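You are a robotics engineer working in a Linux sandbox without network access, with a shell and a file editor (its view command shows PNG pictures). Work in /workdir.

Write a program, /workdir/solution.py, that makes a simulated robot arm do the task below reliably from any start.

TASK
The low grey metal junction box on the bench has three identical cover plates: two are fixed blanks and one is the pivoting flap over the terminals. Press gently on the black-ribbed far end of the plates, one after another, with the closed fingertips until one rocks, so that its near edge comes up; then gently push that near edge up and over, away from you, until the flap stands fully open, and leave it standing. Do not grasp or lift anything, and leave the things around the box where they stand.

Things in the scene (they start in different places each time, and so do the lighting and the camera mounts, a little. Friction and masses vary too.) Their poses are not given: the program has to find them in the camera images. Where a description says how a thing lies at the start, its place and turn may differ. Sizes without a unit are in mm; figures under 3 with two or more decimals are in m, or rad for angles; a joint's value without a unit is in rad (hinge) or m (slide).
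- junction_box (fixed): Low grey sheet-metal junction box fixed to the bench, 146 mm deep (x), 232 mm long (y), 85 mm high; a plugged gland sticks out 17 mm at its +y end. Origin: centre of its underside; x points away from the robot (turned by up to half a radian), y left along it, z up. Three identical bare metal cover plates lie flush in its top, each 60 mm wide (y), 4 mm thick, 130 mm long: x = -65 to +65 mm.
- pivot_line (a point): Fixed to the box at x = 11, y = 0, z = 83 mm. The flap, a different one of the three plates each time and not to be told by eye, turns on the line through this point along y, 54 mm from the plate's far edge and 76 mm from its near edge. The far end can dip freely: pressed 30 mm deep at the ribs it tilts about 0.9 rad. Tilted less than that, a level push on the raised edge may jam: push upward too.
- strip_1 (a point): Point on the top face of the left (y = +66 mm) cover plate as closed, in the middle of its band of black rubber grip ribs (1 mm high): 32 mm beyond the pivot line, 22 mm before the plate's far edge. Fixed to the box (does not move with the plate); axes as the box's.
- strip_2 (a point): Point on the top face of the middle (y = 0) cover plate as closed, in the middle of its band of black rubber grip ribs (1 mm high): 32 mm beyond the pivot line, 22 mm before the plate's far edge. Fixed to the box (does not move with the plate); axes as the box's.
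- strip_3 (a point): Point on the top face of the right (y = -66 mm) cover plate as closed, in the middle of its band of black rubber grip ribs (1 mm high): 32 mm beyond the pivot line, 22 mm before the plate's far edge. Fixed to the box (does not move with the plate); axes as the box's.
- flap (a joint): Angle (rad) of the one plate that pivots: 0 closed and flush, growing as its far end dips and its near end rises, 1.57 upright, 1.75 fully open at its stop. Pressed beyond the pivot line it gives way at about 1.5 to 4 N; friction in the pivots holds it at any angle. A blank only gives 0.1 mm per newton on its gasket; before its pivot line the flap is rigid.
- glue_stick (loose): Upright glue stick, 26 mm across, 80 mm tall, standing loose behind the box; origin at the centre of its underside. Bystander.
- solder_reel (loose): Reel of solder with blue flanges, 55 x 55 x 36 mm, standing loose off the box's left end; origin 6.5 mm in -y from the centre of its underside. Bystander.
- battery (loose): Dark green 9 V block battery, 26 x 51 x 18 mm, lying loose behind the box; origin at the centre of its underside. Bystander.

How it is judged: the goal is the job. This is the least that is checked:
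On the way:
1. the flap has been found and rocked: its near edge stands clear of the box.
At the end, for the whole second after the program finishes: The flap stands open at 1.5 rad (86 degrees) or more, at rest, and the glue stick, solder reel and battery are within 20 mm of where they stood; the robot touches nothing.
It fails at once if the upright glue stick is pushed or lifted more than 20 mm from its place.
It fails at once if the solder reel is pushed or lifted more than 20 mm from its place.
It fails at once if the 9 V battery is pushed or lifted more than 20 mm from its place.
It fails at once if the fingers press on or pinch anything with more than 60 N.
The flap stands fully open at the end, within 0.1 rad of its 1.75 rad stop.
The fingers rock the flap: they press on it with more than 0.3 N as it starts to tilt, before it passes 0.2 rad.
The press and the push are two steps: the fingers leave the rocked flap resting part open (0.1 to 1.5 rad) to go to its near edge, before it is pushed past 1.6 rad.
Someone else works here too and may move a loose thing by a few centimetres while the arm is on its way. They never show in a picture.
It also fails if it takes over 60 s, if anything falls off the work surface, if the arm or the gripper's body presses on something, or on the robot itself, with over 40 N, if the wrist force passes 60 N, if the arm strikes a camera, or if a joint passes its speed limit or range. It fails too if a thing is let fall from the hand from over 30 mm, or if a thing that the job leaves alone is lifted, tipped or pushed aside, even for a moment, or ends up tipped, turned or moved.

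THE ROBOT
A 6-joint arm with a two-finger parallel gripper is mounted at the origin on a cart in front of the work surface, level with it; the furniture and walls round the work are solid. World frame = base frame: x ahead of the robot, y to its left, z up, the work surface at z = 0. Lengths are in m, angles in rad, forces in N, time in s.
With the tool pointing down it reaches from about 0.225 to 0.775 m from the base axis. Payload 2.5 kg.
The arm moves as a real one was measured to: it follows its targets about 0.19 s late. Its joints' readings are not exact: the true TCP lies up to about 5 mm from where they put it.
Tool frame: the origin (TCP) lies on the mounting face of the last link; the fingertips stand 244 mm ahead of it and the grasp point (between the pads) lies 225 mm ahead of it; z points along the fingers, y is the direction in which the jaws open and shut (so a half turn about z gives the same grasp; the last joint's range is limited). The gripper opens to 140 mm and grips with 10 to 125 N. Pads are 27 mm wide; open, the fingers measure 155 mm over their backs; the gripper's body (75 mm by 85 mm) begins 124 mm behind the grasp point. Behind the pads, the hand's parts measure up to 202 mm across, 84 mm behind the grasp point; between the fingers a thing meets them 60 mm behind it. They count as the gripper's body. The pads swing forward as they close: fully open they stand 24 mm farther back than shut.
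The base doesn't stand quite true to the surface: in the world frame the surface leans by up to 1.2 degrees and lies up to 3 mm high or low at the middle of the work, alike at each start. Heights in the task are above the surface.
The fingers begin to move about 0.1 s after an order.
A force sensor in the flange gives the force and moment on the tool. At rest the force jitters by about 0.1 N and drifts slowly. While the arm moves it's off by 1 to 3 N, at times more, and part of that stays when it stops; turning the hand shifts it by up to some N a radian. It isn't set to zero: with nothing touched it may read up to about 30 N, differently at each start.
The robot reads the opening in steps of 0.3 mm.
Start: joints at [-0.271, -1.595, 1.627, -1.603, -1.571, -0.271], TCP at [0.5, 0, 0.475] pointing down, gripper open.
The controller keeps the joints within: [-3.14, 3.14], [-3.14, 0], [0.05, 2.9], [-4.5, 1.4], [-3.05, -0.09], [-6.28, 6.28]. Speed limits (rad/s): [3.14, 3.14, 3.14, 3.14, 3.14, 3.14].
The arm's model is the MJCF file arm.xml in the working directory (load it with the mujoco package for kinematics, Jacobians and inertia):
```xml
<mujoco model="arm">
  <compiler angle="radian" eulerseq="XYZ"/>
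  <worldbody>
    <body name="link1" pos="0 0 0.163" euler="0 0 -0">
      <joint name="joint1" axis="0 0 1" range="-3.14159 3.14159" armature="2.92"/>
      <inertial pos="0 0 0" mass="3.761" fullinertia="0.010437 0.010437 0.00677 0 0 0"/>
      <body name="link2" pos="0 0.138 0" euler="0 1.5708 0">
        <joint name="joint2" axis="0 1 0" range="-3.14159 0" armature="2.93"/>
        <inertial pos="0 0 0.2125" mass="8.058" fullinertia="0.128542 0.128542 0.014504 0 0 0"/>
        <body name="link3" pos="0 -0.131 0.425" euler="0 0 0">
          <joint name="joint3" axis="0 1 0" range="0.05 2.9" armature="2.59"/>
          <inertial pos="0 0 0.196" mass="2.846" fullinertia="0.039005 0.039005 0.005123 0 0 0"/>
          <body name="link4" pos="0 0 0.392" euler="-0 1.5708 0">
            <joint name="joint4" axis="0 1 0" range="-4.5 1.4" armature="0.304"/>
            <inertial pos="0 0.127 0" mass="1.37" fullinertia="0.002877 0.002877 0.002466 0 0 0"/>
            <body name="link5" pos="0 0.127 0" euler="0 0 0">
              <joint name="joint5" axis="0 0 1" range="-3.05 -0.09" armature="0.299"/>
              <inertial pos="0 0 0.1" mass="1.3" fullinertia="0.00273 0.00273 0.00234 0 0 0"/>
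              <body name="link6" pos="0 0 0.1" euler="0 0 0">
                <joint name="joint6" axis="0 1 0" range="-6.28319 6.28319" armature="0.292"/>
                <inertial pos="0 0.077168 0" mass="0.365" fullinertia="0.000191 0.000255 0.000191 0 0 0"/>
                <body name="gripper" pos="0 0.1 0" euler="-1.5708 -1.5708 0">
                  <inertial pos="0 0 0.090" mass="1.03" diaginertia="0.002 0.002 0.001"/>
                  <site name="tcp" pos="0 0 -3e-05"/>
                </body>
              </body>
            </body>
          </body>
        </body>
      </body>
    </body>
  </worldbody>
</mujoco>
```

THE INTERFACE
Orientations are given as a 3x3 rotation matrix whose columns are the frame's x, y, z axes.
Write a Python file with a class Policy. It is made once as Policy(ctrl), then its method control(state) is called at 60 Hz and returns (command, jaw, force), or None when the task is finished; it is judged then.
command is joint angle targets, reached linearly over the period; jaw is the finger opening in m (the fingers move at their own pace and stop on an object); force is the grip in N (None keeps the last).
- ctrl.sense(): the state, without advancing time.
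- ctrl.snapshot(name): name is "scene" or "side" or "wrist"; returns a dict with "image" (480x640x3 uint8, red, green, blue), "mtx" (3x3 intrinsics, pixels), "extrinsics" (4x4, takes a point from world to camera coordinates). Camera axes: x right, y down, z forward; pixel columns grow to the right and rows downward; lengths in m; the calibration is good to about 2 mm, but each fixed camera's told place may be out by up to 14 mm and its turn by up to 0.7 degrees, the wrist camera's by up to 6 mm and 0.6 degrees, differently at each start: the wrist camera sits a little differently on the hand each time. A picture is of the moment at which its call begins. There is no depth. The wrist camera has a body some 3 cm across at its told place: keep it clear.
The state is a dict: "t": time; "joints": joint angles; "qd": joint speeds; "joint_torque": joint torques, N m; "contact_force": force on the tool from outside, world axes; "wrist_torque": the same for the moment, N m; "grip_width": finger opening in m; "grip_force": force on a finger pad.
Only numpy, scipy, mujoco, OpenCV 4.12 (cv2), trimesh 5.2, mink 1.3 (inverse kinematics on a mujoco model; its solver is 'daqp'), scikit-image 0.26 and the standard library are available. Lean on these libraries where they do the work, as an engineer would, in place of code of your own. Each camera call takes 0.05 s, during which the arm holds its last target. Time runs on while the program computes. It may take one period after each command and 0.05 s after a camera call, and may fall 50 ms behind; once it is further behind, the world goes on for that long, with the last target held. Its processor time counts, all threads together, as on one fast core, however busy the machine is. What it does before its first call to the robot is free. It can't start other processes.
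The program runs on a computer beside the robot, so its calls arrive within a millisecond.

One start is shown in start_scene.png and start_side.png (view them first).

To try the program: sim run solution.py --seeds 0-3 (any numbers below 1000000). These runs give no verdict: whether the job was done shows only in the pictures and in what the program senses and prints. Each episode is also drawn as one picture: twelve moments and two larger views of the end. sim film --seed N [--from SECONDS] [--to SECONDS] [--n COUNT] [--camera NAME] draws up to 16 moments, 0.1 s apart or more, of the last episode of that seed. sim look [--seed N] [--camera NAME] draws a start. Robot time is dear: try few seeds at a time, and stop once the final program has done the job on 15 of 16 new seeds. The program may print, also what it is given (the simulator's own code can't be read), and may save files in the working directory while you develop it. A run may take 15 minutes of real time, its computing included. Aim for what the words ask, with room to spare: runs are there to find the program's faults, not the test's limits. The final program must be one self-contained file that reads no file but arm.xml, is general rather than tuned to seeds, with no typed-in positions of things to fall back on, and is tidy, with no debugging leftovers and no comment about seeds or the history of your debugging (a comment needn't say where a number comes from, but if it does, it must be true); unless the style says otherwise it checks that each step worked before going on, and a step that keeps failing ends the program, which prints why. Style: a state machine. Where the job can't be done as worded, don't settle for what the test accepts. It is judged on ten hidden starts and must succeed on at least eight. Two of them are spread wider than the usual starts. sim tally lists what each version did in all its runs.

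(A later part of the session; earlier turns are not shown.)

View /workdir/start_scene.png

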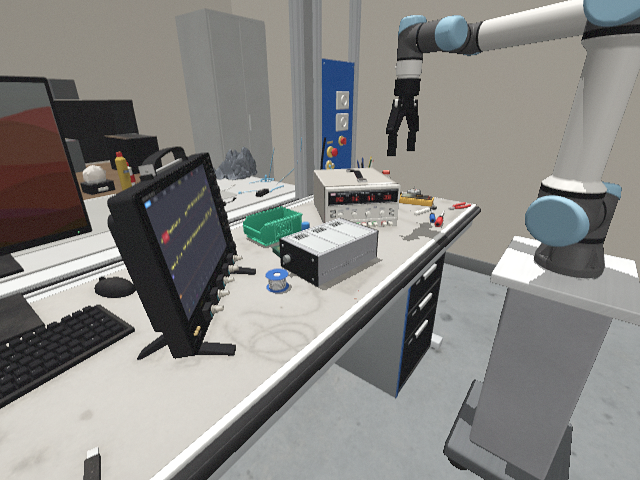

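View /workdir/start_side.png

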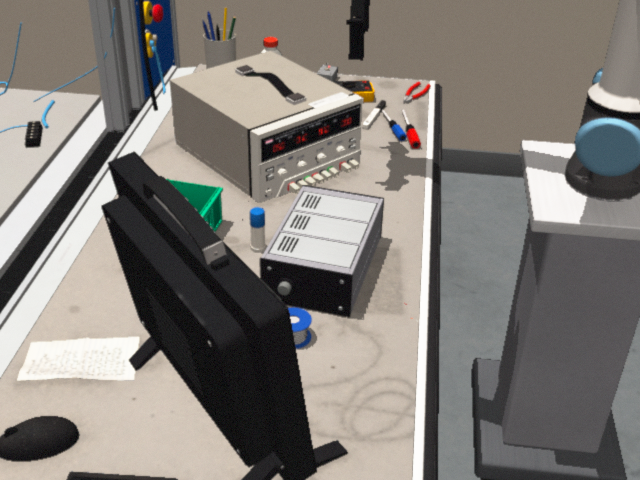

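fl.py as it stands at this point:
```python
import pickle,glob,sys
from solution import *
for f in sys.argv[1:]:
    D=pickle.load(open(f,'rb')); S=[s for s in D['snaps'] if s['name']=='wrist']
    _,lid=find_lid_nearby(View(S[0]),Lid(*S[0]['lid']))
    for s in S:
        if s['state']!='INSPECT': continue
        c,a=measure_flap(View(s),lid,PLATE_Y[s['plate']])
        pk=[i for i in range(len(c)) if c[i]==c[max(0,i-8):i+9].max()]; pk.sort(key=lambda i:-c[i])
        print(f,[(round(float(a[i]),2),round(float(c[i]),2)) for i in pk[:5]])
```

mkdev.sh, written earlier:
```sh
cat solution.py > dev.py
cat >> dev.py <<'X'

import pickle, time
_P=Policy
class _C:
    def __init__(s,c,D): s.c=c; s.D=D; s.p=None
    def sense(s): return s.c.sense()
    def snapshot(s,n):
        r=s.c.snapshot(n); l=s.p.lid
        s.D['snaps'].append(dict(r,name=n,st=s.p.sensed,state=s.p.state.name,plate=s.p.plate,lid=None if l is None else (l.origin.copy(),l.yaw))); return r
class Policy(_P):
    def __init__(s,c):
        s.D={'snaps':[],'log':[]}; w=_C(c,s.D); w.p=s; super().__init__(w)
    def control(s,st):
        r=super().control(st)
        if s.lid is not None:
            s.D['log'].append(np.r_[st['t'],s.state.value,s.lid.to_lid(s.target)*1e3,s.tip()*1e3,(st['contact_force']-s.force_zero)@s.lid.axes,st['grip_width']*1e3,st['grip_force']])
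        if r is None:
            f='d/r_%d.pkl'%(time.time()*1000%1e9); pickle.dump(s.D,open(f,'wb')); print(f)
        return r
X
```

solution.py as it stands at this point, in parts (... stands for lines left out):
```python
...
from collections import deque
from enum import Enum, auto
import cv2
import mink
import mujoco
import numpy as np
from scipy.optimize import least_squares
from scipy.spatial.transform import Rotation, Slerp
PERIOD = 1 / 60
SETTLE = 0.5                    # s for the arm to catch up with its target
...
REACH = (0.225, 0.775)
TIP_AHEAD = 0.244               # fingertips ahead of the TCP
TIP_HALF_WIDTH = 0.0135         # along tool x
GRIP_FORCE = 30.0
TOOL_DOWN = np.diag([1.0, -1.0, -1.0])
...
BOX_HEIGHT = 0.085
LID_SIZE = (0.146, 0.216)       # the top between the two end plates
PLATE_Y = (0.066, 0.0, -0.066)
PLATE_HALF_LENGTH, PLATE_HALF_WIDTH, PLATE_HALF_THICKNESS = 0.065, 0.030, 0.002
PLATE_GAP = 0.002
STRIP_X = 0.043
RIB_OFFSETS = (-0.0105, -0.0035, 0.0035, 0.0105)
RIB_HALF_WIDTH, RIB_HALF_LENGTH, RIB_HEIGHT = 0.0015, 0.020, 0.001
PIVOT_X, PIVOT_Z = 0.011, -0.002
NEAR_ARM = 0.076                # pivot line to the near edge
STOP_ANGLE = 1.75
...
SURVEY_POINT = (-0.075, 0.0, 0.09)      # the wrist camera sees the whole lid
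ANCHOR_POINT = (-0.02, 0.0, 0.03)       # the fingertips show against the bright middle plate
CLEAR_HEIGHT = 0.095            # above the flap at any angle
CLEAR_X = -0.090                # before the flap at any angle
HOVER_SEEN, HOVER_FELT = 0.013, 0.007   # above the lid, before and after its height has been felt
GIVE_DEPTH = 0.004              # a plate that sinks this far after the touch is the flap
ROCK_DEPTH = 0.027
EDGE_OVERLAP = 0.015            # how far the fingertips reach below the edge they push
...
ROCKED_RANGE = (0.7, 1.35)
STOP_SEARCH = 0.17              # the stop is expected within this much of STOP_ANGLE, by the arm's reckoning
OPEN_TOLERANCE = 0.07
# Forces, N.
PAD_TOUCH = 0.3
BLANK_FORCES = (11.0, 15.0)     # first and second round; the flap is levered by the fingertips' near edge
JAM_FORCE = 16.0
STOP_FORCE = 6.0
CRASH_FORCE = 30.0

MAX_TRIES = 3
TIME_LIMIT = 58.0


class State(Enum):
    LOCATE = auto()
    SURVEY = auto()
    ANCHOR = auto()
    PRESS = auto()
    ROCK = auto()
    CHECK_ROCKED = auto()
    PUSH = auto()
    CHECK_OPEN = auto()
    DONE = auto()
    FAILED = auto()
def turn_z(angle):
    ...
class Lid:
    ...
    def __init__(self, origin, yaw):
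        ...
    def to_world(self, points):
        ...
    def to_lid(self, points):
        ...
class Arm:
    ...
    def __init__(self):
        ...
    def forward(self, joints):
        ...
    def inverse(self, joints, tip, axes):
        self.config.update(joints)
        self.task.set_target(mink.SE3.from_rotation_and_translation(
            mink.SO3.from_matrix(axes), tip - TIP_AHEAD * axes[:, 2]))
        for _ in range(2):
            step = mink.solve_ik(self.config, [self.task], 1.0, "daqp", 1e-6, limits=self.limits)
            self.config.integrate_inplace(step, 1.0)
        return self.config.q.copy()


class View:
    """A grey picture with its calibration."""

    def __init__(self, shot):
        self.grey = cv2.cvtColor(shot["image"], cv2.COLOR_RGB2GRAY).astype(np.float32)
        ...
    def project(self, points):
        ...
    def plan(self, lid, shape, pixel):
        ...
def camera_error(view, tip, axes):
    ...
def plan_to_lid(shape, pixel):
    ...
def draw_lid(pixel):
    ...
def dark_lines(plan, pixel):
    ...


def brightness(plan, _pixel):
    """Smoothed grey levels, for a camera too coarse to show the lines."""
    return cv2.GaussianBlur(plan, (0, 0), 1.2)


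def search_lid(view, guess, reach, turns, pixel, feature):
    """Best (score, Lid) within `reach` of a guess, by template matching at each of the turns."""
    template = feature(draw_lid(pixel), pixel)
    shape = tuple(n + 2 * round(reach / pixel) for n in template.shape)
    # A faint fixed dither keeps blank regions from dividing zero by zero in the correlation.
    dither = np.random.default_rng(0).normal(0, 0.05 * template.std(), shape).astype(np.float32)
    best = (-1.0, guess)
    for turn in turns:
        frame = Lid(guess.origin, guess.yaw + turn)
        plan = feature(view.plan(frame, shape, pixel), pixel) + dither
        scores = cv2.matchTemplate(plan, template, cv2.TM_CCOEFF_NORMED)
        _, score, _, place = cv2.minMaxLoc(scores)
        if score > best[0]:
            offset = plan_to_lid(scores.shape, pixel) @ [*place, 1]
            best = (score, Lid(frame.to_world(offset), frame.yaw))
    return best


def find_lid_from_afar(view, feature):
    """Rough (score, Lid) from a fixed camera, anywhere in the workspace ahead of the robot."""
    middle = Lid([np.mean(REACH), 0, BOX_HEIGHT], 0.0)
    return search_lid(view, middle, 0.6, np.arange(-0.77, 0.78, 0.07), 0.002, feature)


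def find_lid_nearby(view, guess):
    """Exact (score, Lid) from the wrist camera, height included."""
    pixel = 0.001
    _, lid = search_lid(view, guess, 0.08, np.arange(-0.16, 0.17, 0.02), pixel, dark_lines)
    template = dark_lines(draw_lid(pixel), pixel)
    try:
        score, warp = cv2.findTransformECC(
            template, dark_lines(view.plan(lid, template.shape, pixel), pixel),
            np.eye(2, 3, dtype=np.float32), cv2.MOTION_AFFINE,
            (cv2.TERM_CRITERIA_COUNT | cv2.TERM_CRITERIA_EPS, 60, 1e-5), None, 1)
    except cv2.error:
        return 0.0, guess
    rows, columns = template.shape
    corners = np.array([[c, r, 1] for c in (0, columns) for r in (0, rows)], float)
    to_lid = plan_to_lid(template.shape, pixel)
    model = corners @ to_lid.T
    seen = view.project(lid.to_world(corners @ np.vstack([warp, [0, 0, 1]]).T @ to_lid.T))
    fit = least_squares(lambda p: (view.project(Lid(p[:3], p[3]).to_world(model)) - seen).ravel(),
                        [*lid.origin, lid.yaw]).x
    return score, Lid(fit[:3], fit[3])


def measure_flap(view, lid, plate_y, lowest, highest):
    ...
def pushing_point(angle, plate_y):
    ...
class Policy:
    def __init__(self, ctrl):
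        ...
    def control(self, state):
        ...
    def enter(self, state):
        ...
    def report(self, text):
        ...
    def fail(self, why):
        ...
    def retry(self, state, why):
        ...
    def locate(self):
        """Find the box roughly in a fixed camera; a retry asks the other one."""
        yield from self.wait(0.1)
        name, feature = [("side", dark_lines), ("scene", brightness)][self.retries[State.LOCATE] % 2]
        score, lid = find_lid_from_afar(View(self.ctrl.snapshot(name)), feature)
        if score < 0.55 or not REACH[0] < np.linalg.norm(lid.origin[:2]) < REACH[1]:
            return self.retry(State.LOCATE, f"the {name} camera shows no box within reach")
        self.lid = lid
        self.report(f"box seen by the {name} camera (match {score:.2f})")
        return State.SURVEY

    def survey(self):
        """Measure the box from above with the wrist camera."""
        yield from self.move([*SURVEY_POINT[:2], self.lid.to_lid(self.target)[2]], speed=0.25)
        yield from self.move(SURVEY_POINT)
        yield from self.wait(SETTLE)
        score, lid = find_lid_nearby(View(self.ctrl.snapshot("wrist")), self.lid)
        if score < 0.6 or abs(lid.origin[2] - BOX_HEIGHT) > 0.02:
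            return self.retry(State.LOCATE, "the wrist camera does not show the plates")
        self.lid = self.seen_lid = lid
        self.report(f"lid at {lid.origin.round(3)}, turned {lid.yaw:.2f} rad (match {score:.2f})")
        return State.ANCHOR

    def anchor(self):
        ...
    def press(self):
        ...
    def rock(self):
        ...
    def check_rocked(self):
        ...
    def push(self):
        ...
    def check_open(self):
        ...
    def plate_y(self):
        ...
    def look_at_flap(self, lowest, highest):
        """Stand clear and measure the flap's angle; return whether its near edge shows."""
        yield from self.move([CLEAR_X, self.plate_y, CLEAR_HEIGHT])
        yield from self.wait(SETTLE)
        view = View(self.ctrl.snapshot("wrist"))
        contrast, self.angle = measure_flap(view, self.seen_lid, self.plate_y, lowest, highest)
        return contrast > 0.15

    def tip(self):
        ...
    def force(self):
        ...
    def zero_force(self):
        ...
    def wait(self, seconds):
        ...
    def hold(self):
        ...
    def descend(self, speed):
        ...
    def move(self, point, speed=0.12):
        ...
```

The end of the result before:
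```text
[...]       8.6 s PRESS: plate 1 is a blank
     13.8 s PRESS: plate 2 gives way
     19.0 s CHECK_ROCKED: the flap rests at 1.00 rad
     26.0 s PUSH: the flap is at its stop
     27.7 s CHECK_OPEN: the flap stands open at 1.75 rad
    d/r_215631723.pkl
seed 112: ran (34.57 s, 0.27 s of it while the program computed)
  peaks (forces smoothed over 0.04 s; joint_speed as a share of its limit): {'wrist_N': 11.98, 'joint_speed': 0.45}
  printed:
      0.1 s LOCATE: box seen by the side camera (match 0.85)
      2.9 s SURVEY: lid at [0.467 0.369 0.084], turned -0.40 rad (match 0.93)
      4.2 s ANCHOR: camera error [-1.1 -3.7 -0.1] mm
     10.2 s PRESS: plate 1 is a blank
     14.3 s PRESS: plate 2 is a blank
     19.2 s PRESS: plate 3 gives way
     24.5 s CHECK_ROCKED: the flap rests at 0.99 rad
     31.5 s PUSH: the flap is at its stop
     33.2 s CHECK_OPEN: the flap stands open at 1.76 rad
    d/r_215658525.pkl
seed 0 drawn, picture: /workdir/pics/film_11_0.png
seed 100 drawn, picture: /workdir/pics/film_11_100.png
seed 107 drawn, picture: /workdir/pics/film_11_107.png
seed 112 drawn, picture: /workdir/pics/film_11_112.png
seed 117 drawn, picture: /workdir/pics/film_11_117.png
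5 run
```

```bash
cd /workdir; cat > fl.py <<'E'
import pickle,glob,sys
from solution import *
ims=[]
for f in sys.argv[1:]:
    D=pickle.load(open(f,'rb')); S=[s for s in D['snaps'] if s['name']=='wrist']
    _,lid=find_lid_nearby(View(S[0]),Lid(*S[0]['lid'])); r=[]
    for s in S:
        if 'CHECK' not in s['state']: continue
        v=View(s); a=np.arange(.7,1.92,.01); c=np.array([measure_flap(v,lid,PLATE_Y[s['plate']],x,x+.009)[0] for x in a])
        i=c.argmax(); o=np.where(abs(a-a[i])>.1,c,0)
        print(f,s['state'],f'best {a[i]:.2f} {c[i]:.2f} other {a[o.argmax()]:.2f} {o.max():.2f}','closed',[round(measure_flap(v,lid,y,.7,1.35)[0],2) for k,y in enumerate(PLATE_Y) if k!=s['plate']])
        r.append(s['image'][:280,180:500,::-1])
    ims.append(np.vstack(r[-2:]))
    L=np.array(D['log']); P=L[L[:,1]==7]; P=P[P[:,12]>.1]
    print('   lid z felt-seen %.1f'%((S[-1]['lid'][0][2]-lid.origin[2])*1e3),'stop x %.1f'%P[:,5].max(),'pad max rock %.1f'%L[L[:,1]==5][:,12].max(),'Fz rock %.1f'%L[L[:,1]==5][:,10].max(), 'push first x %.1f'%P[0,5])
while len(ims)%6: ims.append(ims[0]*0)
cv2.imwrite('m.png',np.vstack([np.hstack(ims[i:i+6]) for i in range(0,len(ims),6)]))
E
python3 fl.py d/r_2156*.pkl
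```

View /workdir/m.png

View /workdir/pics/film_11_112.png

```text
d/r_215627974.pkl CHECK_ROCKED best 0.99 0.48 other 1.87 0.34 closed [np.float64(0.27), np.float64(0.02)]
d/r_215627974.pkl CHECK_OPEN best 1.76 0.58 other 1.87 0.35 closed [np.float64(0.27), np.float64(0.02)]
   lid z felt-seen -0.6 stop x 7.0 pad max rock 1.3 Fz rock 4.5 push first x -46.4
d/r_215630933.pkl CHECK_ROCKED best 0.97 0.67 other 1.62 0.27 closed [np.float64(0.01), np.float64(0.03)]
d/r_215630933.pkl CHECK_OPEN best 1.75 0.79 other 0.80 0.25 closed [np.float64(0.01), np.float64(0.03)]
   lid z felt-seen -1.2 stop x 6.6 pad max rock 1.2 Fz rock 4.0 push first x -47.9
d/r_215631723.pkl CHECK_ROCKED best 0.99 0.60 other 1.86 0.38 closed [np.float64(0.01), np.float64(0.01)]
d/r_215631723.pkl CHECK_OPEN best 1.75 1.09 other 1.31 0.54 closed [np.float64(0.01), np.float64(0.01)]
   lid z felt-seen 2.2 stop x 6.7 pad max rock 1.3 Fz rock 4.4 push first x -46.7
d/r_215632409.pkl CHECK_ROCKED best 1.04 0.76 other 1.90 0.29 closed [np.float64(0.07), np.float64(0.01)]
d/r_215632409.pkl CHECK_OPEN best 1.76 0.64 other 1.90 0.28 closed [np.float64(0.02), np.float64(0.01)]
   lid z felt-seen 3.9 stop x 8.5 pad max rock 1.5 Fz rock 5.1 push first x -42.6
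d/r_215658525.pkl CHECK_ROCKED best 0.99 0.73 other 1.62 0.31 closed [np.float64(0.04), np.float64(0.0)]
d/r_215658525.pkl CHECK_OPEN best 1.76 0.74 other 1.91 0.27 closed [np.float64(0.04), np.float64(0.01)]
   lid z felt-seen -2.7 stop x 6.6 pad max rock 1.3 Fz rock 4.1 push first x -47.6
```

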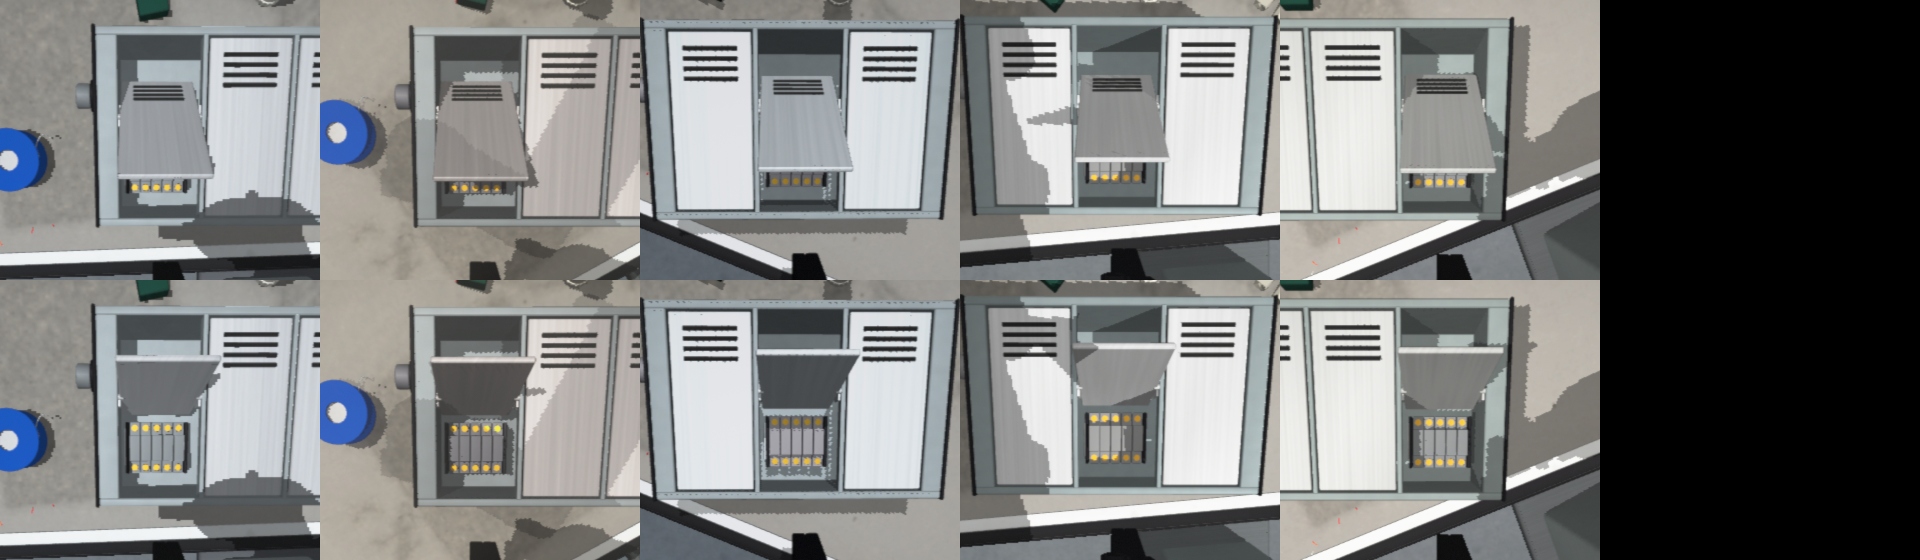

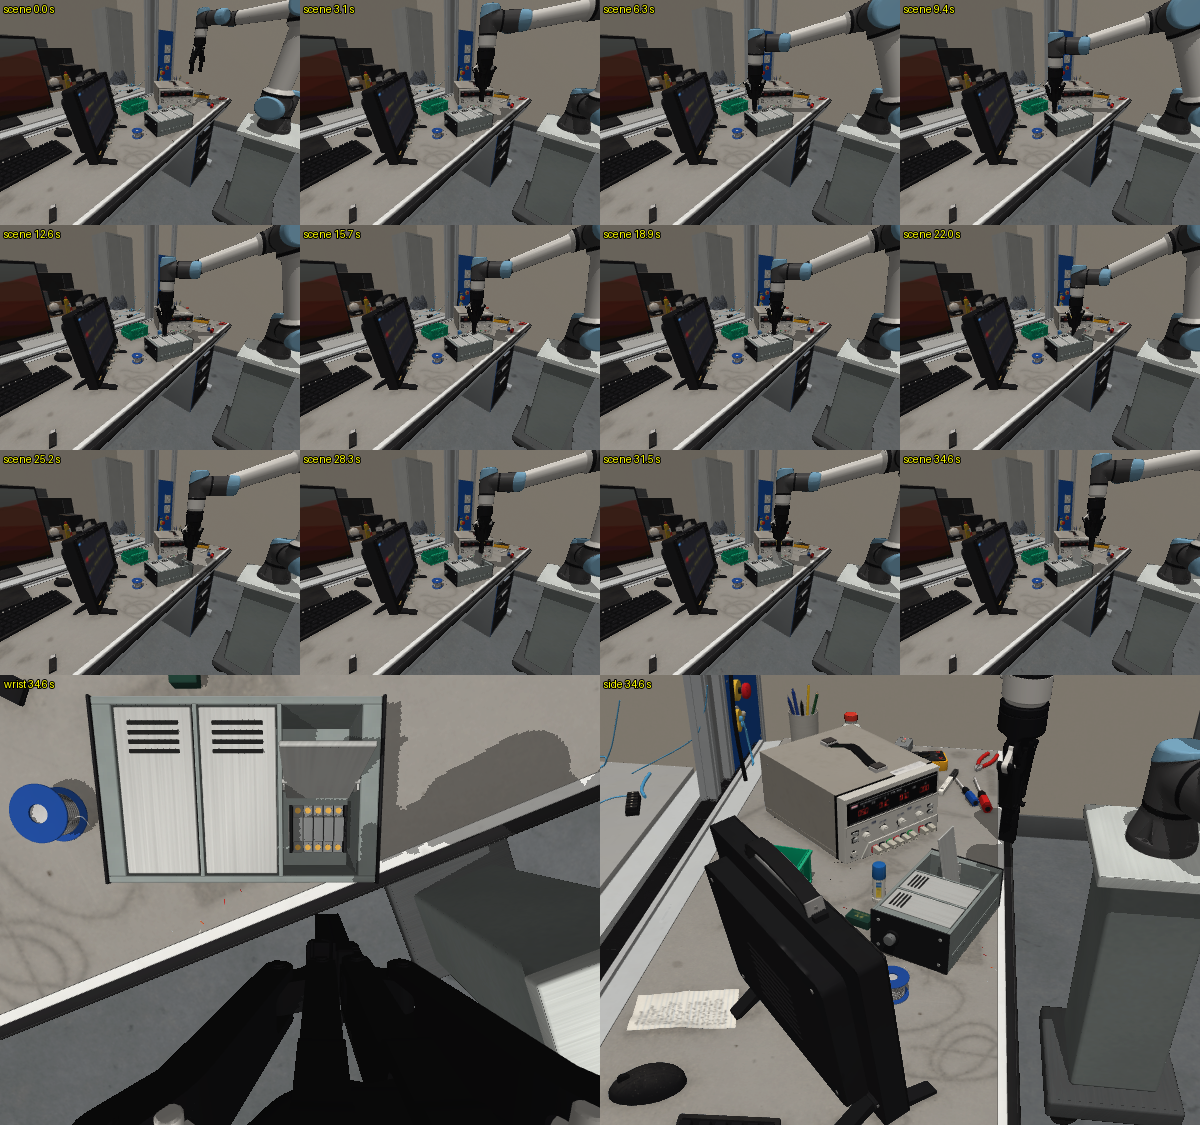

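```bash
cd /workdir; cat > lk3.py <<'E'
import pickle,glob,time
from solution import *
import solution
for f in sorted(glob.glob('d/r_2156*')):
    D=pickle.load(open(f,'rb')); s=D['snaps'][0]; o=[]
    for k in (.96,.98,1,1.02,1.04):
        v=View(s); v.mtx=v.mtx.copy(); v.mtx[1,1]*=k
        sc,l=find_lid_from_afar(v,dark_lines); o.append(round(sc,2))
    v=View(s); sc,l=find_lid_from_afar(v,dark_lines)
    c=v.project(l.to_world([[.08,.12,0],[.08,-.12,0],[-.08,-.12,0],[-.08,.12,0]])).astype(np.int32); cv2.fillPoly(v.grey,[c],150)
    fs,fl=find_lid_from_afar(v,dark_lines)
    print(o,'err',(l.origin-D['snaps'][-1]['lid'][0]).round(3),round(l.yaw-D['snaps'][-1]['lid'][1],2),'false',round(fs,2),fl.origin.round(2))
D=pickle.load(open(sorted(glob.glob('d/p1_*'))[0],'rb')); s=D['snaps'][3]
ims=[]
for n in('side','scene'):
    v=View(s[n]); im=s[n]['image'][...,::-1].copy()
    for (x,y) in [(.6,.6),(.65,.55),(.7,.5),(.55,.7)]:
        p=v.project(np.array([[x,y,z] for z in (0,.1,.2,.3)])).astype(int)
        cv2.polylines(im,[p.astype(np.int32)],False,(0,0,255)); [cv2.circle(im,tuple(map(int,q)),2,(0,255,255),-1) for q in p]; cv2.putText(im,f'{x},{y}',tuple(map(int,p[-1])),0,.35,(0,255,0))
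    ims.append(im)
cv2.imwrite('m.png',cv2.resize(np.hstack(ims),None,fx=1.5,fy=1.5))
E
python3 lk3.py
```

View /workdir/m.png

```text
[0.73, 0.71, 0.67, 0.61, 0.57] err [-0.007  0.041  0.004] 0.05 false 0.48 [ 0.48 -0.39  0.08]
[0.85, 0.86, 0.85, 0.81, 0.74] err [0.006 0.018 0.004] 0.07 false 0.49 [ 0.5  -0.42  0.08]
[0.88, 0.89, 0.89, 0.86, 0.76] err [0.007 0.013 0.004] 0.02 false 0.48 [ 0.49 -0.42  0.08]
[0.7, 0.67, 0.61, 0.56, 0.52] err [-0.01   0.045  0.005] 0.04 false 0.37 [ 0.95 -0.26  0.08]
[0.78, 0.82, 0.85, 0.88, 0.86] err [-0.009 -0.019  0.004] -0.02 false 0.49 [ 0.47 -0.55  0.08]
```

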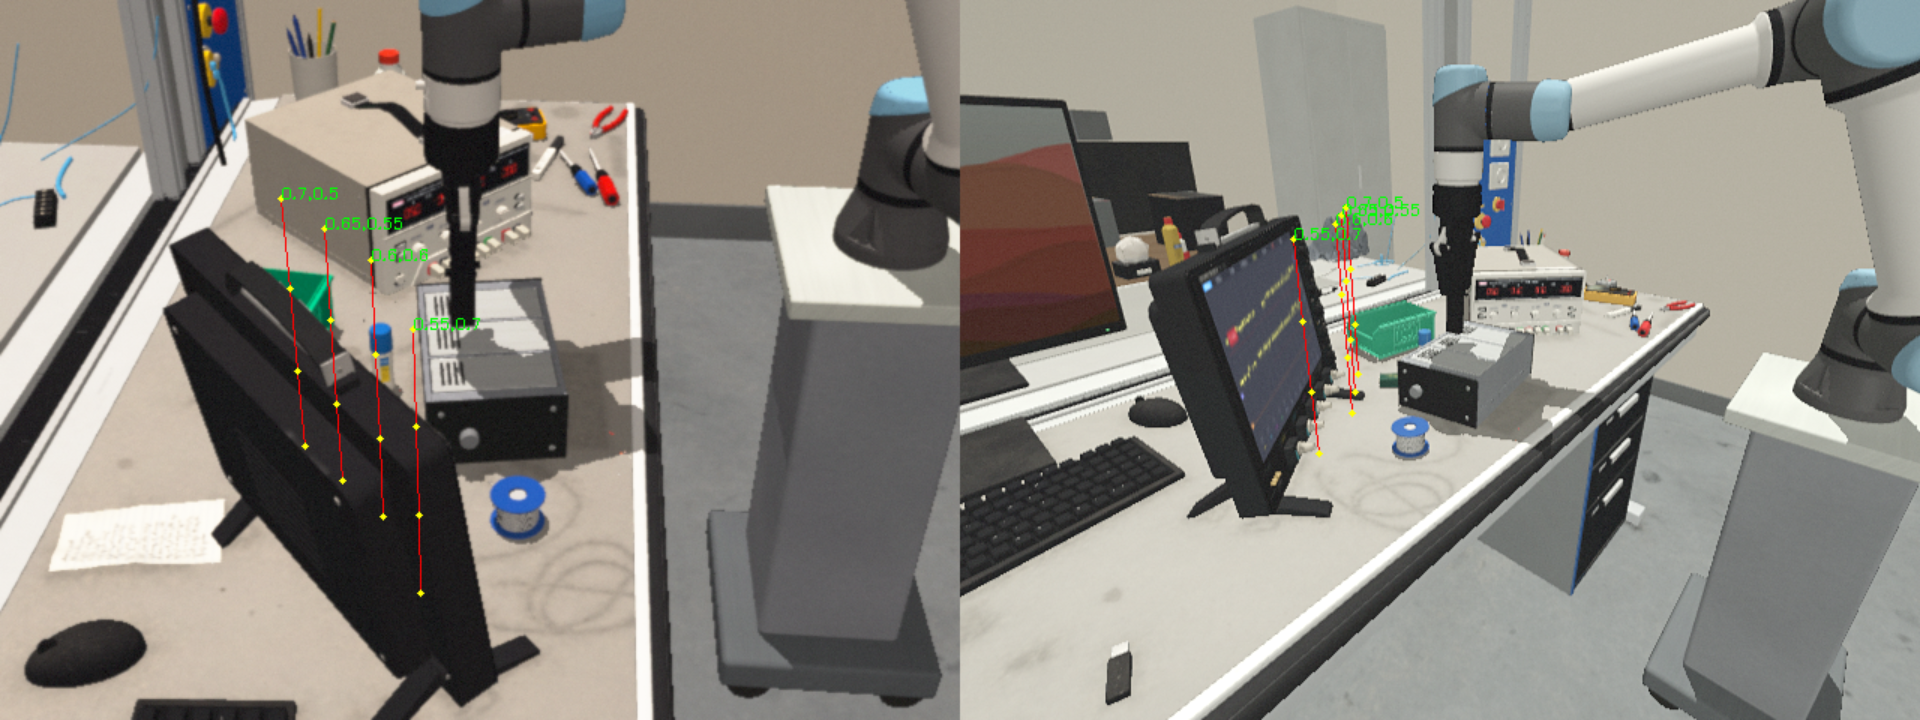

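```bash
cd /workdir; python3 - <<'E'
s=open('solution.py').read()
def cut(a,b,new):
    global s
    i=s.index(a); j=s.index(b,i); s=s[:i]+new+s[j:]
def rep(a,b):
    global s
    assert s.count(a)==1,a
    s=s.replace(a,b)
cut("def search_lid(","def find_lid_nearby",'''def search_lid(view, guess, reach, turns, pixel, feature, stretches=(1.0,)):
    """Best (score, Lid) within `reach` of a guess, by template matching at each turn and y stretch."""
    drawing = feature(draw_lid(pixel), pixel)
    templates = [cv2.resize(drawing, None, fx=stretch, fy=1.0) for stretch in stretches]
    shape = tuple(n + 2 * round(reach / pixel) for n in drawing.shape)
    # A faint fixed dither keeps blank regions from dividing zero by zero in the correlation.
    dither = np.random.default_rng(0).normal(0, 0.05 * drawing.std(), shape).astype(np.float32)
    best = (-1.0, guess)
    for turn in turns:
        frame = Lid(guess.origin, guess.yaw + turn)
        plan = feature(view.plan(frame, shape, pixel), pixel) + dither
        for template in templates:
            scores = cv2.matchTemplate(plan, template, cv2.TM_CCOEFF_NORMED)
            _, score, _, place = cv2.minMaxLoc(scores)
            if score > best[0]:
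                offset = plan_to_lid(scores.shape, pixel) @ [*place, 1]
                best = (score, Lid(frame.to_world(offset), frame.yaw))
    return best


def find_lid_from_afar(view, feature):
    """Rough (score, Lid) from a fixed camera, whose slant view may be stretched by its mounting error."""
    middle = Lid([np.mean(REACH), 0, BOX_HEIGHT], 0.0)
    return search_lid(view, middle, 0.6, np.arange(-0.77, 0.78, 0.07), 0.002, feature, (0.95, 1.0, 1.05))


''')
rep("np.arange(-0.16, 0.17, 0.02)","np.arange(-0.24, 0.25, 0.02)")
cut("        yield from self.move(SURVEY_POINT)\n","        self.report(f\"lid at",'''        for _ in range(2):
            yield from self.move(SURVEY_POINT)
            yield from self.wait(SETTLE)
            score, lid = find_lid_nearby(View(self.ctrl.snapshot("wrist")), self.lid)
            if score < MIN_NEAR_MATCH or abs(lid.origin[2] - BOX_HEIGHT) > 0.02:
                return self.retry(State.LOCATE, "the wrist camera does not show the plates")
            well_framed = np.linalg.norm(lid.origin - self.lid.origin) < 0.025
            self.lid = self.seen_lid = lid
            if well_framed:
                break
''')
rep("score < 0.55","score < MIN_FAR_MATCH")
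rep("contrast > 0.15","contrast > MIN_EDGE_CONTRAST")
rep("MAX_TRIES = 3","# Least evidence accepted from a picture.\nMIN_FAR_MATCH, MIN_NEAR_MATCH, MIN_EDGE_CONTRAST = 0.55, 0.6, 0.2\n\nMAX_TRIES = 3")
open('solution.py','w').write(s)
E
sh mkdev.sh; cp dev.py fault.py; cat >> fault.py <<'E'
_Q=Policy
class Policy(_Q):
    """first side look blind, first rock too shallow, first push stopped short"""
    def control(s,st):
        global MIN_FAR_MATCH,ROCK_DEPTH,STOP_ANGLE,STOP_SEARCH
        MIN_FAR_MATCH=2 if s.retries[State.LOCATE]==0 else .55
        ROCK_DEPTH=.005 if s.retries[State.ROCK]==0 else .027
        STOP_ANGLE=1.3 if s.state==State.PUSH and s.retries[State.PUSH]==0 else 1.75
        return super().control(st)
E
sim run fault.py --seeds 2; cat solution.py
```

```text
seed 2: ran (52.23 s, 1.36 s of it while the program computed)
  peaks (forces smoothed over 0.04 s; joint_speed as a share of its limit): {'wrist_N': 11.9, 'joint_speed': 0.39}
  printed:
      0.1 s LOCATE: the side camera shows no box within reach; back to LOCATE
      0.8 s LOCATE: box seen by the scene camera (match 0.75)
      5.2 s SURVEY: lid at [0.488 0.373 0.081], turned -0.30 rad (match 0.93)
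      6.6 s ANCHOR: camera error [-4.3 -0.7  0.9] mm
     11.7 s PRESS: plate 1 is a blank
     15.8 s PRESS: plate 2 is a blank
     20.8 s PRESS: plate 3 gives way
     23.7 s CHECK_ROCKED: the flap's near edge has not come up; back to ROCK
     32.7 s CHECK_ROCKED: the flap rests at 1.05 rad
     41.8 s CHECK_OPEN: the flap stands at 1.47 rad, not at its stop; back to PUSH
     49.2 s PUSH: the flap is at its stop
     50.9 s CHECK_OPEN: the flap stands open at 1.77 rad
    d/r_215803969.pkl
seed 2 drawn, picture: /workdir/pics/film_12_2.png
1 run
"""Find the pivoting flap of the junction box by pressing its plates, then push it open.

A state machine. Each state is a generator method of Policy that yields once per control period
and returns the next state.

    LOCATE -> SURVEY -> ANCHOR -> PRESS (plate by plate) -> ROCK -> CHECK_ROCKED
           -> PUSH -> CHECK_OPEN -> DONE

A step that did not work is tried again; one that keeps failing ends in FAILED, with the reason printed.

The closed fingers point down throughout, with the jaws along the box's y axis, so that a flat side
of the fingers and the wrist camera both face away from the robot.
"""
from collections import deque
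from enum import Enum, auto

import cv2
import mink
import mujoco
import numpy as np
from scipy.optimize import least_squares
from scipy.spatial.transform import Rotation, Slerp

PERIOD = 1 / 60
SETTLE = 0.5                    # s for the arm to catch up with its target

# Arm and hand.
REACH = (0.225, 0.775)
TIP_AHEAD = 0.244               # fingertips ahead of the TCP
TIP_HALF_WIDTH = 0.0135         # along tool x
GRIP_FORCE = 30.0
TOOL_DOWN = np.diag([1.0, -1.0, -1.0])

# Box. The "lid frame" has the box's axes and its origin at the centre of the top face.
BOX_HEIGHT = 0.085
LID_SIZE = (0.146, 0.216)       # the top between the two end plates
PLATE_Y = (0.066, 0.0, -0.066)
PLATE_HALF_LENGTH, PLATE_HALF_WIDTH, PLATE_HALF_THICKNESS = 0.065, 0.030, 0.002
PLATE_GAP = 0.002
STRIP_X = 0.043
RIB_OFFSETS = (-0.0105, -0.0035, 0.0035, 0.0105)
RIB_HALF_WIDTH, RIB_HALF_LENGTH, RIB_HEIGHT = 0.0015, 0.020, 0.001
PIVOT_X, PIVOT_Z = 0.011, -0.002
NEAR_ARM = 0.076                # pivot line to the near edge
STOP_ANGLE = 1.75

# Fingertip places and travels in the lid frame.
SURVEY_POINT = (-0.075, 0.0, 0.09)      # the wrist camera sees the whole lid
ANCHOR_POINT = (-0.02, 0.0, 0.03)       # the fingertips show against the bright middle plate
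CLEAR_HEIGHT = 0.095            # above the flap at any angle
CLEAR_X = -0.090                # before the flap at any angle
HOVER_SEEN, HOVER_FELT = 0.013, 0.007   # above the lid, before and after its height has been felt
GIVE_DEPTH = 0.004              # a plate that sinks this far after the touch is the flap
ROCK_DEPTH = 0.027
EDGE_OVERLAP = 0.015            # how far the fingertips reach below the edge they push

# Flap angles.
ROCKED_RANGE = (0.7, 1.35)
STOP_SEARCH = 0.17              # the stop is expected within this much of STOP_ANGLE, by the arm's reckoning
OPEN_TOLERANCE = 0.07

# Forces, N.
PAD_TOUCH = 0.3
BLANK_FORCES = (11.0, 15.0)     # first and second round; the flap is levered by the fingertips' near edge
JAM_FORCE = 16.0
STOP_FORCE = 6.0
CRASH_FORCE = 30.0

# Least evidence accepted from a picture.
MIN_FAR_MATCH, MIN_NEAR_MATCH, MIN_EDGE_CONTRAST = 0.55, 0.6, 0.2

MAX_TRIES = 3
TIME_LIMIT = 58.0


class State(Enum):
    LOCATE = auto()
    SURVEY = auto()
    ANCHOR = auto()
    PRESS = auto()
    ROCK = auto()
    CHECK_ROCKED = auto()
    PUSH = auto()
    CHECK_OPEN = auto()
    DONE = auto()
    FAILED = auto()


def turn_z(angle):
    return Rotation.from_euler("z", angle).as_matrix()


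class Lid:
    """Pose of the lid frame in the world."""

    def __init__(self, origin, yaw):
        self.origin, self.yaw, self.axes = np.array(origin, float), yaw, turn_z(yaw)

    def to_world(self, points):
        return np.asarray(points) @ self.axes.T + self.origin

    def to_lid(self, points):
        return (np.asarray(points) - self.origin) @ self.axes


class Arm:
    """Kinematics of the closed fingertips."""

    def __init__(self):
        model = mujoco.MjModel.from_xml_path("arm.xml")
        self.config = mink.Configuration(model)
        self.task = mink.FrameTask("tcp", "site", position_cost=1.0, orientation_cost=1.0)
        self.limits = [mink.ConfigurationLimit(model)]

    def forward(self, joints):
        self.config.update(joints)
        pose = self.config.get_transform_frame_to_world("tcp", "site").as_matrix()
        return pose[:3, 3] + TIP_AHEAD * pose[:3, 2], pose[:3, :3]

    def inverse(self, joints, tip, axes):
        self.config.update(joints)
        self.task.set_target(mink.SE3.from_rotation_and_translation(
            mink.SO3.from_matrix(axes), tip - TIP_AHEAD * axes[:, 2]))
        for _ in range(2):
            step = mink.solve_ik(self.config, [self.task], 1.0, "daqp", 1e-6, limits=self.limits)
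            self.config.integrate_inplace(step, 1.0)
        return self.config.q.copy()


class View:
    """A grey picture with its calibration."""

    def __init__(self, shot):
        self.grey = cv2.cvtColor(shot["image"], cv2.COLOR_RGB2GRAY).astype(np.float32)
        self.mtx, self.extrinsics = shot["mtx"], np.array(shot["extrinsics"], float)

    def project(self, points):
        rays = (points @ self.extrinsics[:3, :3].T + self.extrinsics[:3, 3]) @ self.mtx.T
        return rays[..., :2] / rays[..., 2:]

    def plan(self, lid, shape, pixel):
        """The picture as a plan of the lid's plane, centred on its origin: x up, y left."""
        to_world = np.vstack([lid.axes @ plan_to_lid(shape, pixel), [0, 0, 1]])
        to_world[:3, 2] += lid.origin
        return cv2.warpPerspective(self.grey, self.mtx @ self.extrinsics[:3] @ to_world, shape[::-1],
                                   flags=cv2.INTER_LINEAR | cv2.WARP_INVERSE_MAP)


def camera_error(view, tip, axes):
    """How far the wrist camera misplaces things near the fingertips, or None if they do not show."""
    edge = tip + TIP_HALF_WIDTH * axes[:, 0]
    told = view.project(edge)
    left, top = np.round(told).astype(int) - 40
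    window = view.grey[top:top + 80, left:left + 80]
    black, bright = np.median(window[-8:, 30:50]), np.percentile(window, 95)
    dark = (window < black + 0.17 * (bright - black)).astype(np.uint8)
    _, labels = cv2.connectedComponents(cv2.morphologyEx(dark, cv2.MORPH_OPEN, np.ones((9, 9), np.uint8)))
    fingers = (labels == labels[-1, 40]) & (labels > 0)
    rows = np.flatnonzero(fingers.sum(axis=1) > 15)
    if len(rows) == 0 or not 15 < rows[0] < 70:
        return None
    columns = np.flatnonzero(fingers[rows[0] + 2])
    if not 15 < len(columns) < 36:
        return None
    seen = np.array([left + columns.mean(), top + rows[0] - 0.5])
    depth = view.extrinsics[2] @ np.append(edge, 1)
    return (seen - told) * depth / view.mtx[0, 0] @ view.extrinsics[:2, :3]


def plan_to_lid(shape, pixel):
    """Matrix from a plan's (column, row, 1) to lid coordinates."""
    return pixel * np.array([[0, -1, (shape[0] - 1) / 2], [-1, 0, (shape[1] - 1) / 2], [0, 0, 0]])


def draw_lid(pixel):
    """Plan of the closed lid: grey frame, bright plates, dark gaps and ribs."""
    shape = [round(size / pixel) for size in LID_SIZE]
    fine = 4
    x, y = np.meshgrid(*[(np.arange(n * fine)[::-1] - (n * fine - 1) / 2) * pixel / fine
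                         for n in shape], indexing="ij")
    plan = np.full(x.shape, 150, np.float32)
    for plate_y in PLATE_Y:
        outside = np.maximum(abs(x) - PLATE_HALF_LENGTH, abs(y - plate_y) - PLATE_HALF_WIDTH)
        plan[outside < PLATE_GAP] = 70
        plan[outside < 0] = 210
        for offset in RIB_OFFSETS:
            plan[(abs(x - STRIP_X - offset) < RIB_HALF_WIDTH)
                 & (abs(y - plate_y) < RIB_HALF_LENGTH)] = 40
    return cv2.resize(plan, shape[::-1], interpolation=cv2.INTER_AREA)


def dark_lines(plan, pixel):
    """Contrast of thin dark lines, the same in light and in shadow."""
    size = max(5, round(0.007 / pixel) | 1)
    lines = cv2.morphologyEx(np.log(plan + 15), cv2.MORPH_BLACKHAT, np.ones((size, size), np.uint8))
    return cv2.GaussianBlur(lines, (0, 0), 1.0)


def brightness(plan, _pixel):
    """Smoothed grey levels, for a camera too coarse to show the lines."""
    return cv2.GaussianBlur(plan, (0, 0), 1.2)


def search_lid(view, guess, reach, turns, pixel, feature, stretches=(1.0,)):
    """Best (score, Lid) within `reach` of a guess, by template matching at each turn and y stretch."""
    drawing = feature(draw_lid(pixel), pixel)
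    templates = [cv2.resize(drawing, None, fx=stretch, fy=1.0) for stretch in stretches]
    shape = tuple(n + 2 * round(reach / pixel) for n in drawing.shape)
    # A faint fixed dither keeps blank regions from dividing zero by zero in the correlation.
    dither = np.random.default_rng(0).normal(0, 0.05 * drawing.std(), shape).astype(np.float32)
    best = (-1.0, guess)
    for turn in turns:
        frame = Lid(guess.origin, guess.yaw + turn)
        plan = feature(view.plan(frame, shape, pixel), pixel) + dither
        for template in templates:
            scores = cv2.matchTemplate(plan, template, cv2.TM_CCOEFF_NORMED)
            _, score, _, place = cv2.minMaxLoc(scores)
            if score > best[0]:
                offset = plan_to_lid(scores.shape, pixel) @ [*place, 1]
                best = (score, Lid(frame.to_world(offset), frame.yaw))
    return best


def find_lid_from_afar(view, feature):
    """Rough (score, Lid) from a fixed camera, whose slant view may be stretched by its mounting error."""
    middle = Lid([np.mean(REACH), 0, BOX_HEIGHT], 0.0)
    return search_lid(view, middle, 0.6, np.arange(-0.77, 0.78, 0.07), 0.002, feature, (0.95, 1.0, 1.05))


def find_lid_nearby(view, guess):
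    """Exact (score, Lid) from the wrist camera, height included."""
    pixel = 0.001
    _, lid = search_lid(view, guess, 0.08, np.arange(-0.24, 0.25, 0.02), pixel, dark_lines)
    template = dark_lines(draw_lid(pixel), pixel)
    try:
        score, warp = cv2.findTransformECC(
            template, dark_lines(view.plan(lid, template.shape, pixel), pixel),
            np.eye(2, 3, dtype=np.float32), cv2.MOTION_AFFINE,
            (cv2.TERM_CRITERIA_COUNT | cv2.TERM_CRITERIA_EPS, 60, 1e-5), None, 1)
    except cv2.error:
        return 0.0, guess
    rows, columns = template.shape
    corners = np.array([[c, r, 1] for c in (0, columns) for r in (0, rows)], float)
    to_lid = plan_to_lid(template.shape, pixel)
    model = corners @ to_lid.T
    seen = view.project(lid.to_world(corners @ np.vstack([warp, [0, 0, 1]]).T @ to_lid.T))
    fit = least_squares(lambda p: (view.project(Lid(p[:3], p[3]).to_world(model)) - seen).ravel(),
                        [*lid.origin, lid.yaw]).x
    return score, Lid(fit[:3], fit[3])


def measure_flap(view, lid, plate_y, lowest, highest):
    """(contrast, angle) at which the flap's near edge best lies along an edge in the wrist picture."""
    picture = cv2.GaussianBlur(np.log(view.grey + 15), (0, 0), 0.7)
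    angles = np.arange(lowest, highest, 0.005)
    sin, cos = np.sin(angles)[:, None], np.cos(angles)[:, None]
    across = plate_y + np.linspace(-PLATE_HALF_WIDTH, PLATE_HALF_WIDTH, 40)
    contrast = np.zeros(len(angles))
    for face in (PLATE_HALF_THICKNESS, -PLATE_HALF_THICKNESS):
        edge = np.broadcast_arrays(PIVOT_X - NEAR_ARM * cos + face * sin, across,
                                   PIVOT_Z + NEAR_ARM * sin + face * cos)
        pixels = view.project(lid.to_world(np.stack(edge, axis=-1)))
        above, below = (cv2.remap(picture, (pixels + [0, rows]).astype(np.float32), None, cv2.INTER_LINEAR)
                        for rows in (-1.5, 1.5))
        # The square root favours an edge over the full width to a strong but short one.
        contrast += np.sqrt(abs(above - below)).mean(axis=1) ** 2
    return contrast.max(), angles[contrast.argmax()]


def pushing_point(angle, plate_y):
    """Where the fingertips are, in the lid frame, when they hold the near edge at this angle."""
    sin, cos = np.sin(angle), np.cos(angle)
    height = NEAR_ARM * np.sin(min(angle, np.pi / 2)) - EDGE_OVERLAP
    if angle < np.pi / 2:       # the side of the fingers bears on the edge
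        face = -NEAR_ARM * cos - PLATE_HALF_THICKNESS * sin
    else:                       # the fingertips bear on the underside, just below the edge
        face = -(PLATE_HALF_THICKNESS + height * cos) / sin
    return np.array([PIVOT_X + face - TIP_HALF_WIDTH, plate_y, PIVOT_Z + height])


class Policy:
    def __init__(self, ctrl):
        self.ctrl = ctrl
        self.arm = Arm()
        self.handlers = {State.LOCATE: self.locate, State.SURVEY: self.survey,
                         State.ANCHOR: self.anchor, State.PRESS: self.press, State.ROCK: self.rock,
                         State.CHECK_ROCKED: self.check_rocked, State.PUSH: self.push,
                         State.CHECK_OPEN: self.check_open}
        self.retries = dict.fromkeys(State, 0)
        self.lid = None             # where the fingertips find the lid
        self.seen_lid = None        # where the wrist camera sees it
        self.hover = HOVER_SEEN
        self.presses = 0            # presses that met a blank
        self.angle = 0.0
        self.sensed = ctrl.sense()
        self.forces = deque(maxlen=20)
        self.force_zero = np.array(self.sensed["contact_force"])
        self.command = np.array(self.sensed["joints"])
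        self.target, self.axes = self.arm.forward(self.command)
        self.enter(State.LOCATE)

    def control(self, state):
        self.sensed = state
        self.forces.append(np.array(state["contact_force"]))
        if state["t"] > TIME_LIMIT:
            self.enter(self.fail("out of time"))
        elif np.linalg.norm(self.forces[-1] - self.force_zero) > CRASH_FORCE:
            self.enter(self.fail("the hand has run into something"))
        while self.state in self.handlers:
            try:
                next(self.steps)
            except StopIteration as end:
                self.enter(end.value)
            else:
                self.command = self.arm.inverse(self.command, self.target, self.axes)
                return self.command, 0.0, GRIP_FORCE
        return None

    def enter(self, state):
        self.state = state
        if state in self.handlers:
            self.steps = self.handlers[state]()

    def report(self, text):
        print(f"{self.sensed['t']:5.1f} s {self.state.name}: {text}")

    def fail(self, why):
        self.report(f"giving up: {why}")
        return State.FAILED

    def retry(self, state, why):
        """Go back to a state, unless it has been tried too often."""
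        self.retries[state] += 1
        if self.retries[state] >= MAX_TRIES:
            return self.fail(why)
        self.report(f"{why}; back to {state.name}")
        return state

    # States

    def locate(self):
        """Find the box roughly in a fixed camera; a retry asks the other one."""
        yield from self.wait(0.1)
        name, feature = [("side", dark_lines), ("scene", brightness)][self.retries[State.LOCATE] % 2]
        score, lid = find_lid_from_afar(View(self.ctrl.snapshot(name)), feature)
        if score < MIN_FAR_MATCH or not REACH[0] < np.linalg.norm(lid.origin[:2]) < REACH[1]:
            return self.retry(State.LOCATE, f"the {name} camera shows no box within reach")
        self.lid = lid
        self.report(f"box seen by the {name} camera (match {score:.2f})")
        return State.SURVEY

    def survey(self):
        """Measure the box from above with the wrist camera."""
        yield from self.move([*SURVEY_POINT[:2], self.lid.to_lid(self.target)[2]], speed=0.25)
        for _ in range(2):
            yield from self.move(SURVEY_POINT)
            yield from self.wait(SETTLE)
            score, lid = find_lid_nearby(View(self.ctrl.snapshot("wrist")), self.lid)
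            if score < MIN_NEAR_MATCH or abs(lid.origin[2] - BOX_HEIGHT) > 0.02:
                return self.retry(State.LOCATE, "the wrist camera does not show the plates")
            well_framed = np.linalg.norm(lid.origin - self.lid.origin) < 0.025
            self.lid = self.seen_lid = lid
            if well_framed:
                break
        self.report(f"lid at {lid.origin.round(3)}, turned {lid.yaw:.2f} rad (match {score:.2f})")
        return State.ANCHOR

    def anchor(self):
        """Take out the wrist camera's mounting error by looking at the fingertips."""
        yield from self.move(np.add(ANCHOR_POINT, [0.01 * self.retries[State.ANCHOR], 0, 0]))
        yield from self.wait(SETTLE)
        error = camera_error(View(self.ctrl.snapshot("wrist")), *self.arm.forward(self.sensed["joints"]))
        if error is None:
            return self.retry(State.ANCHOR, "the wrist camera does not show the closed fingertips")
        self.lid = Lid(self.seen_lid.origin - error, self.seen_lid.yaw)
        self.report(f"camera error {(1000 * error).round(1)} mm")
        return State.PRESS

    def press(self):
        """Press the ribs of the next plate: a blank pushes back, the flap gives way."""
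        lap, plate = divmod(self.presses, len(PLATE_Y))
        if lap == len(BLANK_FORCES):
            return self.fail("no plate gives way")
        yield from self.move([STRIP_X, self.plate_y, self.hover])
        yield from self.zero_force()
        touched = False
        while self.force()[2] < BLANK_FORCES[lap]:
            height = self.tip()[2]
            if touched and height < RIB_HEIGHT - GIVE_DEPTH:
                self.report(f"plate {plate + 1} gives way")
                return State.ROCK
            if not touched and self.sensed["grip_force"] > PAD_TOUCH:
                touched, self.hover = True, HOVER_FELT
                self.lid = Lid(self.lid.to_world([0, 0, height - RIB_HEIGHT]), self.lid.yaw)
            elif height < -HOVER_SEEN:
                yield from self.move([STRIP_X, self.plate_y, CLEAR_HEIGHT])
                return self.retry(State.SURVEY, f"the fingertips did not meet plate {plate + 1}")
            yield from self.descend(0.0025 if touched else 0.004)
        self.report(f"plate {plate + 1} is a blank")
        self.hold()
        yield from self.move([STRIP_X, self.plate_y, self.hover])
        self.presses += 1
        return State.PRESS

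    def rock(self):
        """Press on until the near edge stands well up, then draw the fingers straight out."""
        if self.tip()[2] > self.hover:
            yield from self.move([STRIP_X, self.plate_y, CLEAR_HEIGHT])
            yield from self.move([STRIP_X, self.plate_y, self.hover])
            yield from self.zero_force()
        while self.lid.to_lid(self.target)[2] > -ROCK_DEPTH:
            if np.linalg.norm(self.force()) > JAM_FORCE:
                self.report(f"the plate resists {-1000 * self.tip()[2]:.0f} mm deep")
                self.hold()
                break
            yield from self.descend(0.010)
        yield from self.wait(0.3)
        yield from self.move([STRIP_X, self.plate_y, CLEAR_HEIGHT])
        return State.CHECK_ROCKED

    def check_rocked(self):
        """See that the flap rests part open."""
        if not (yield from self.look_at_flap(*ROCKED_RANGE)):
            return self.retry(State.ROCK, "the flap's near edge has not come up")
        self.report(f"the flap rests at {self.angle:.2f} rad")
        return State.PUSH

    def push(self):
        """Carry the near edge up and over along its arc until the stop is felt."""
        angle = min(self.angle, 1.0) - 0.2
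        start = pushing_point(angle, self.plate_y)
        yield from self.move([CLEAR_X, self.plate_y, start[2]])
        yield from self.move(start)
        yield from self.zero_force()
        while angle < STOP_ANGLE + STOP_SEARCH:
            near_stop = angle > STOP_ANGLE - STOP_SEARCH
            if -self.force()[0] > (STOP_FORCE if near_stop else JAM_FORCE):
                self.report("the flap is at its stop" if near_stop else "the flap jams")
                break
            angle += PERIOD * (0.07 if near_stop else 0.3)
            self.target = self.lid.to_world(pushing_point(angle, self.plate_y))
            yield
        self.hold()
        yield from self.move([CLEAR_X, self.plate_y, self.tip()[2]])
        return State.CHECK_OPEN

    def check_open(self):
        """See that the flap stands at its stop with the fingers well clear."""
        if not (yield from self.look_at_flap(ROCKED_RANGE[0], STOP_ANGLE + STOP_SEARCH)):
            return self.retry(State.ROCK, "the flap is no longer raised")
        if abs(self.angle - STOP_ANGLE) > OPEN_TOLERANCE:
            return self.retry(State.PUSH, f"the flap stands at {self.angle:.2f} rad, not at its stop")
        self.report(f"the flap stands open at {self.angle:.2f} rad")
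        return State.DONE

    # Senses and motions, in the lid frame

    @property
    def plate_y(self):
        return PLATE_Y[self.presses % len(PLATE_Y)]

    def look_at_flap(self, lowest, highest):
        """Stand clear and measure the flap's angle; return whether its near edge shows."""
        yield from self.move([CLEAR_X, self.plate_y, CLEAR_HEIGHT])
        yield from self.wait(SETTLE)
        view = View(self.ctrl.snapshot("wrist"))
        contrast, self.angle = measure_flap(view, self.seen_lid, self.plate_y, lowest, highest)
        return contrast > MIN_EDGE_CONTRAST

    def tip(self):
        return self.lid.to_lid(self.arm.forward(self.sensed["joints"])[0])

    def force(self):
        return (np.mean(list(self.forces)[-3:], axis=0) - self.force_zero) @ self.lid.axes

    def zero_force(self):
        yield from self.wait(SETTLE + 0.2)
        self.force_zero = np.mean(self.forces, axis=0)

    def wait(self, seconds):
        for _ in range(round(seconds / PERIOD)):
            yield

    def hold(self):
        """Take back the lead that the target has over the arm."""
        self.target = self.lid.to_world(self.tip())

    def descend(self, speed):
        self.target = self.target - [0, 0, speed * PERIOD]
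        yield

    def move(self, point, speed=0.12):
        """Minimum-jerk straight move at this mean speed, turning the hand square to the box."""
        start, end = self.target, self.lid.to_world(point)
        turn = Rotation.from_matrix([self.axes, self.lid.axes @ TOOL_DOWN])
        seconds = max(0.4, np.linalg.norm(end - start) / speed, (turn[0].inv() * turn[1]).magnitude() / 0.6)
        slerp = Slerp([0, 1], turn)
        for u in np.linspace(0, 1, round(seconds / PERIOD) + 1)[1:]:
            share = min(1.0, u ** 3 * (10 - 15 * u + 6 * u * u))
            self.target, self.axes = start + share * (end - start), slerp(share).as_matrix()
            yield
```

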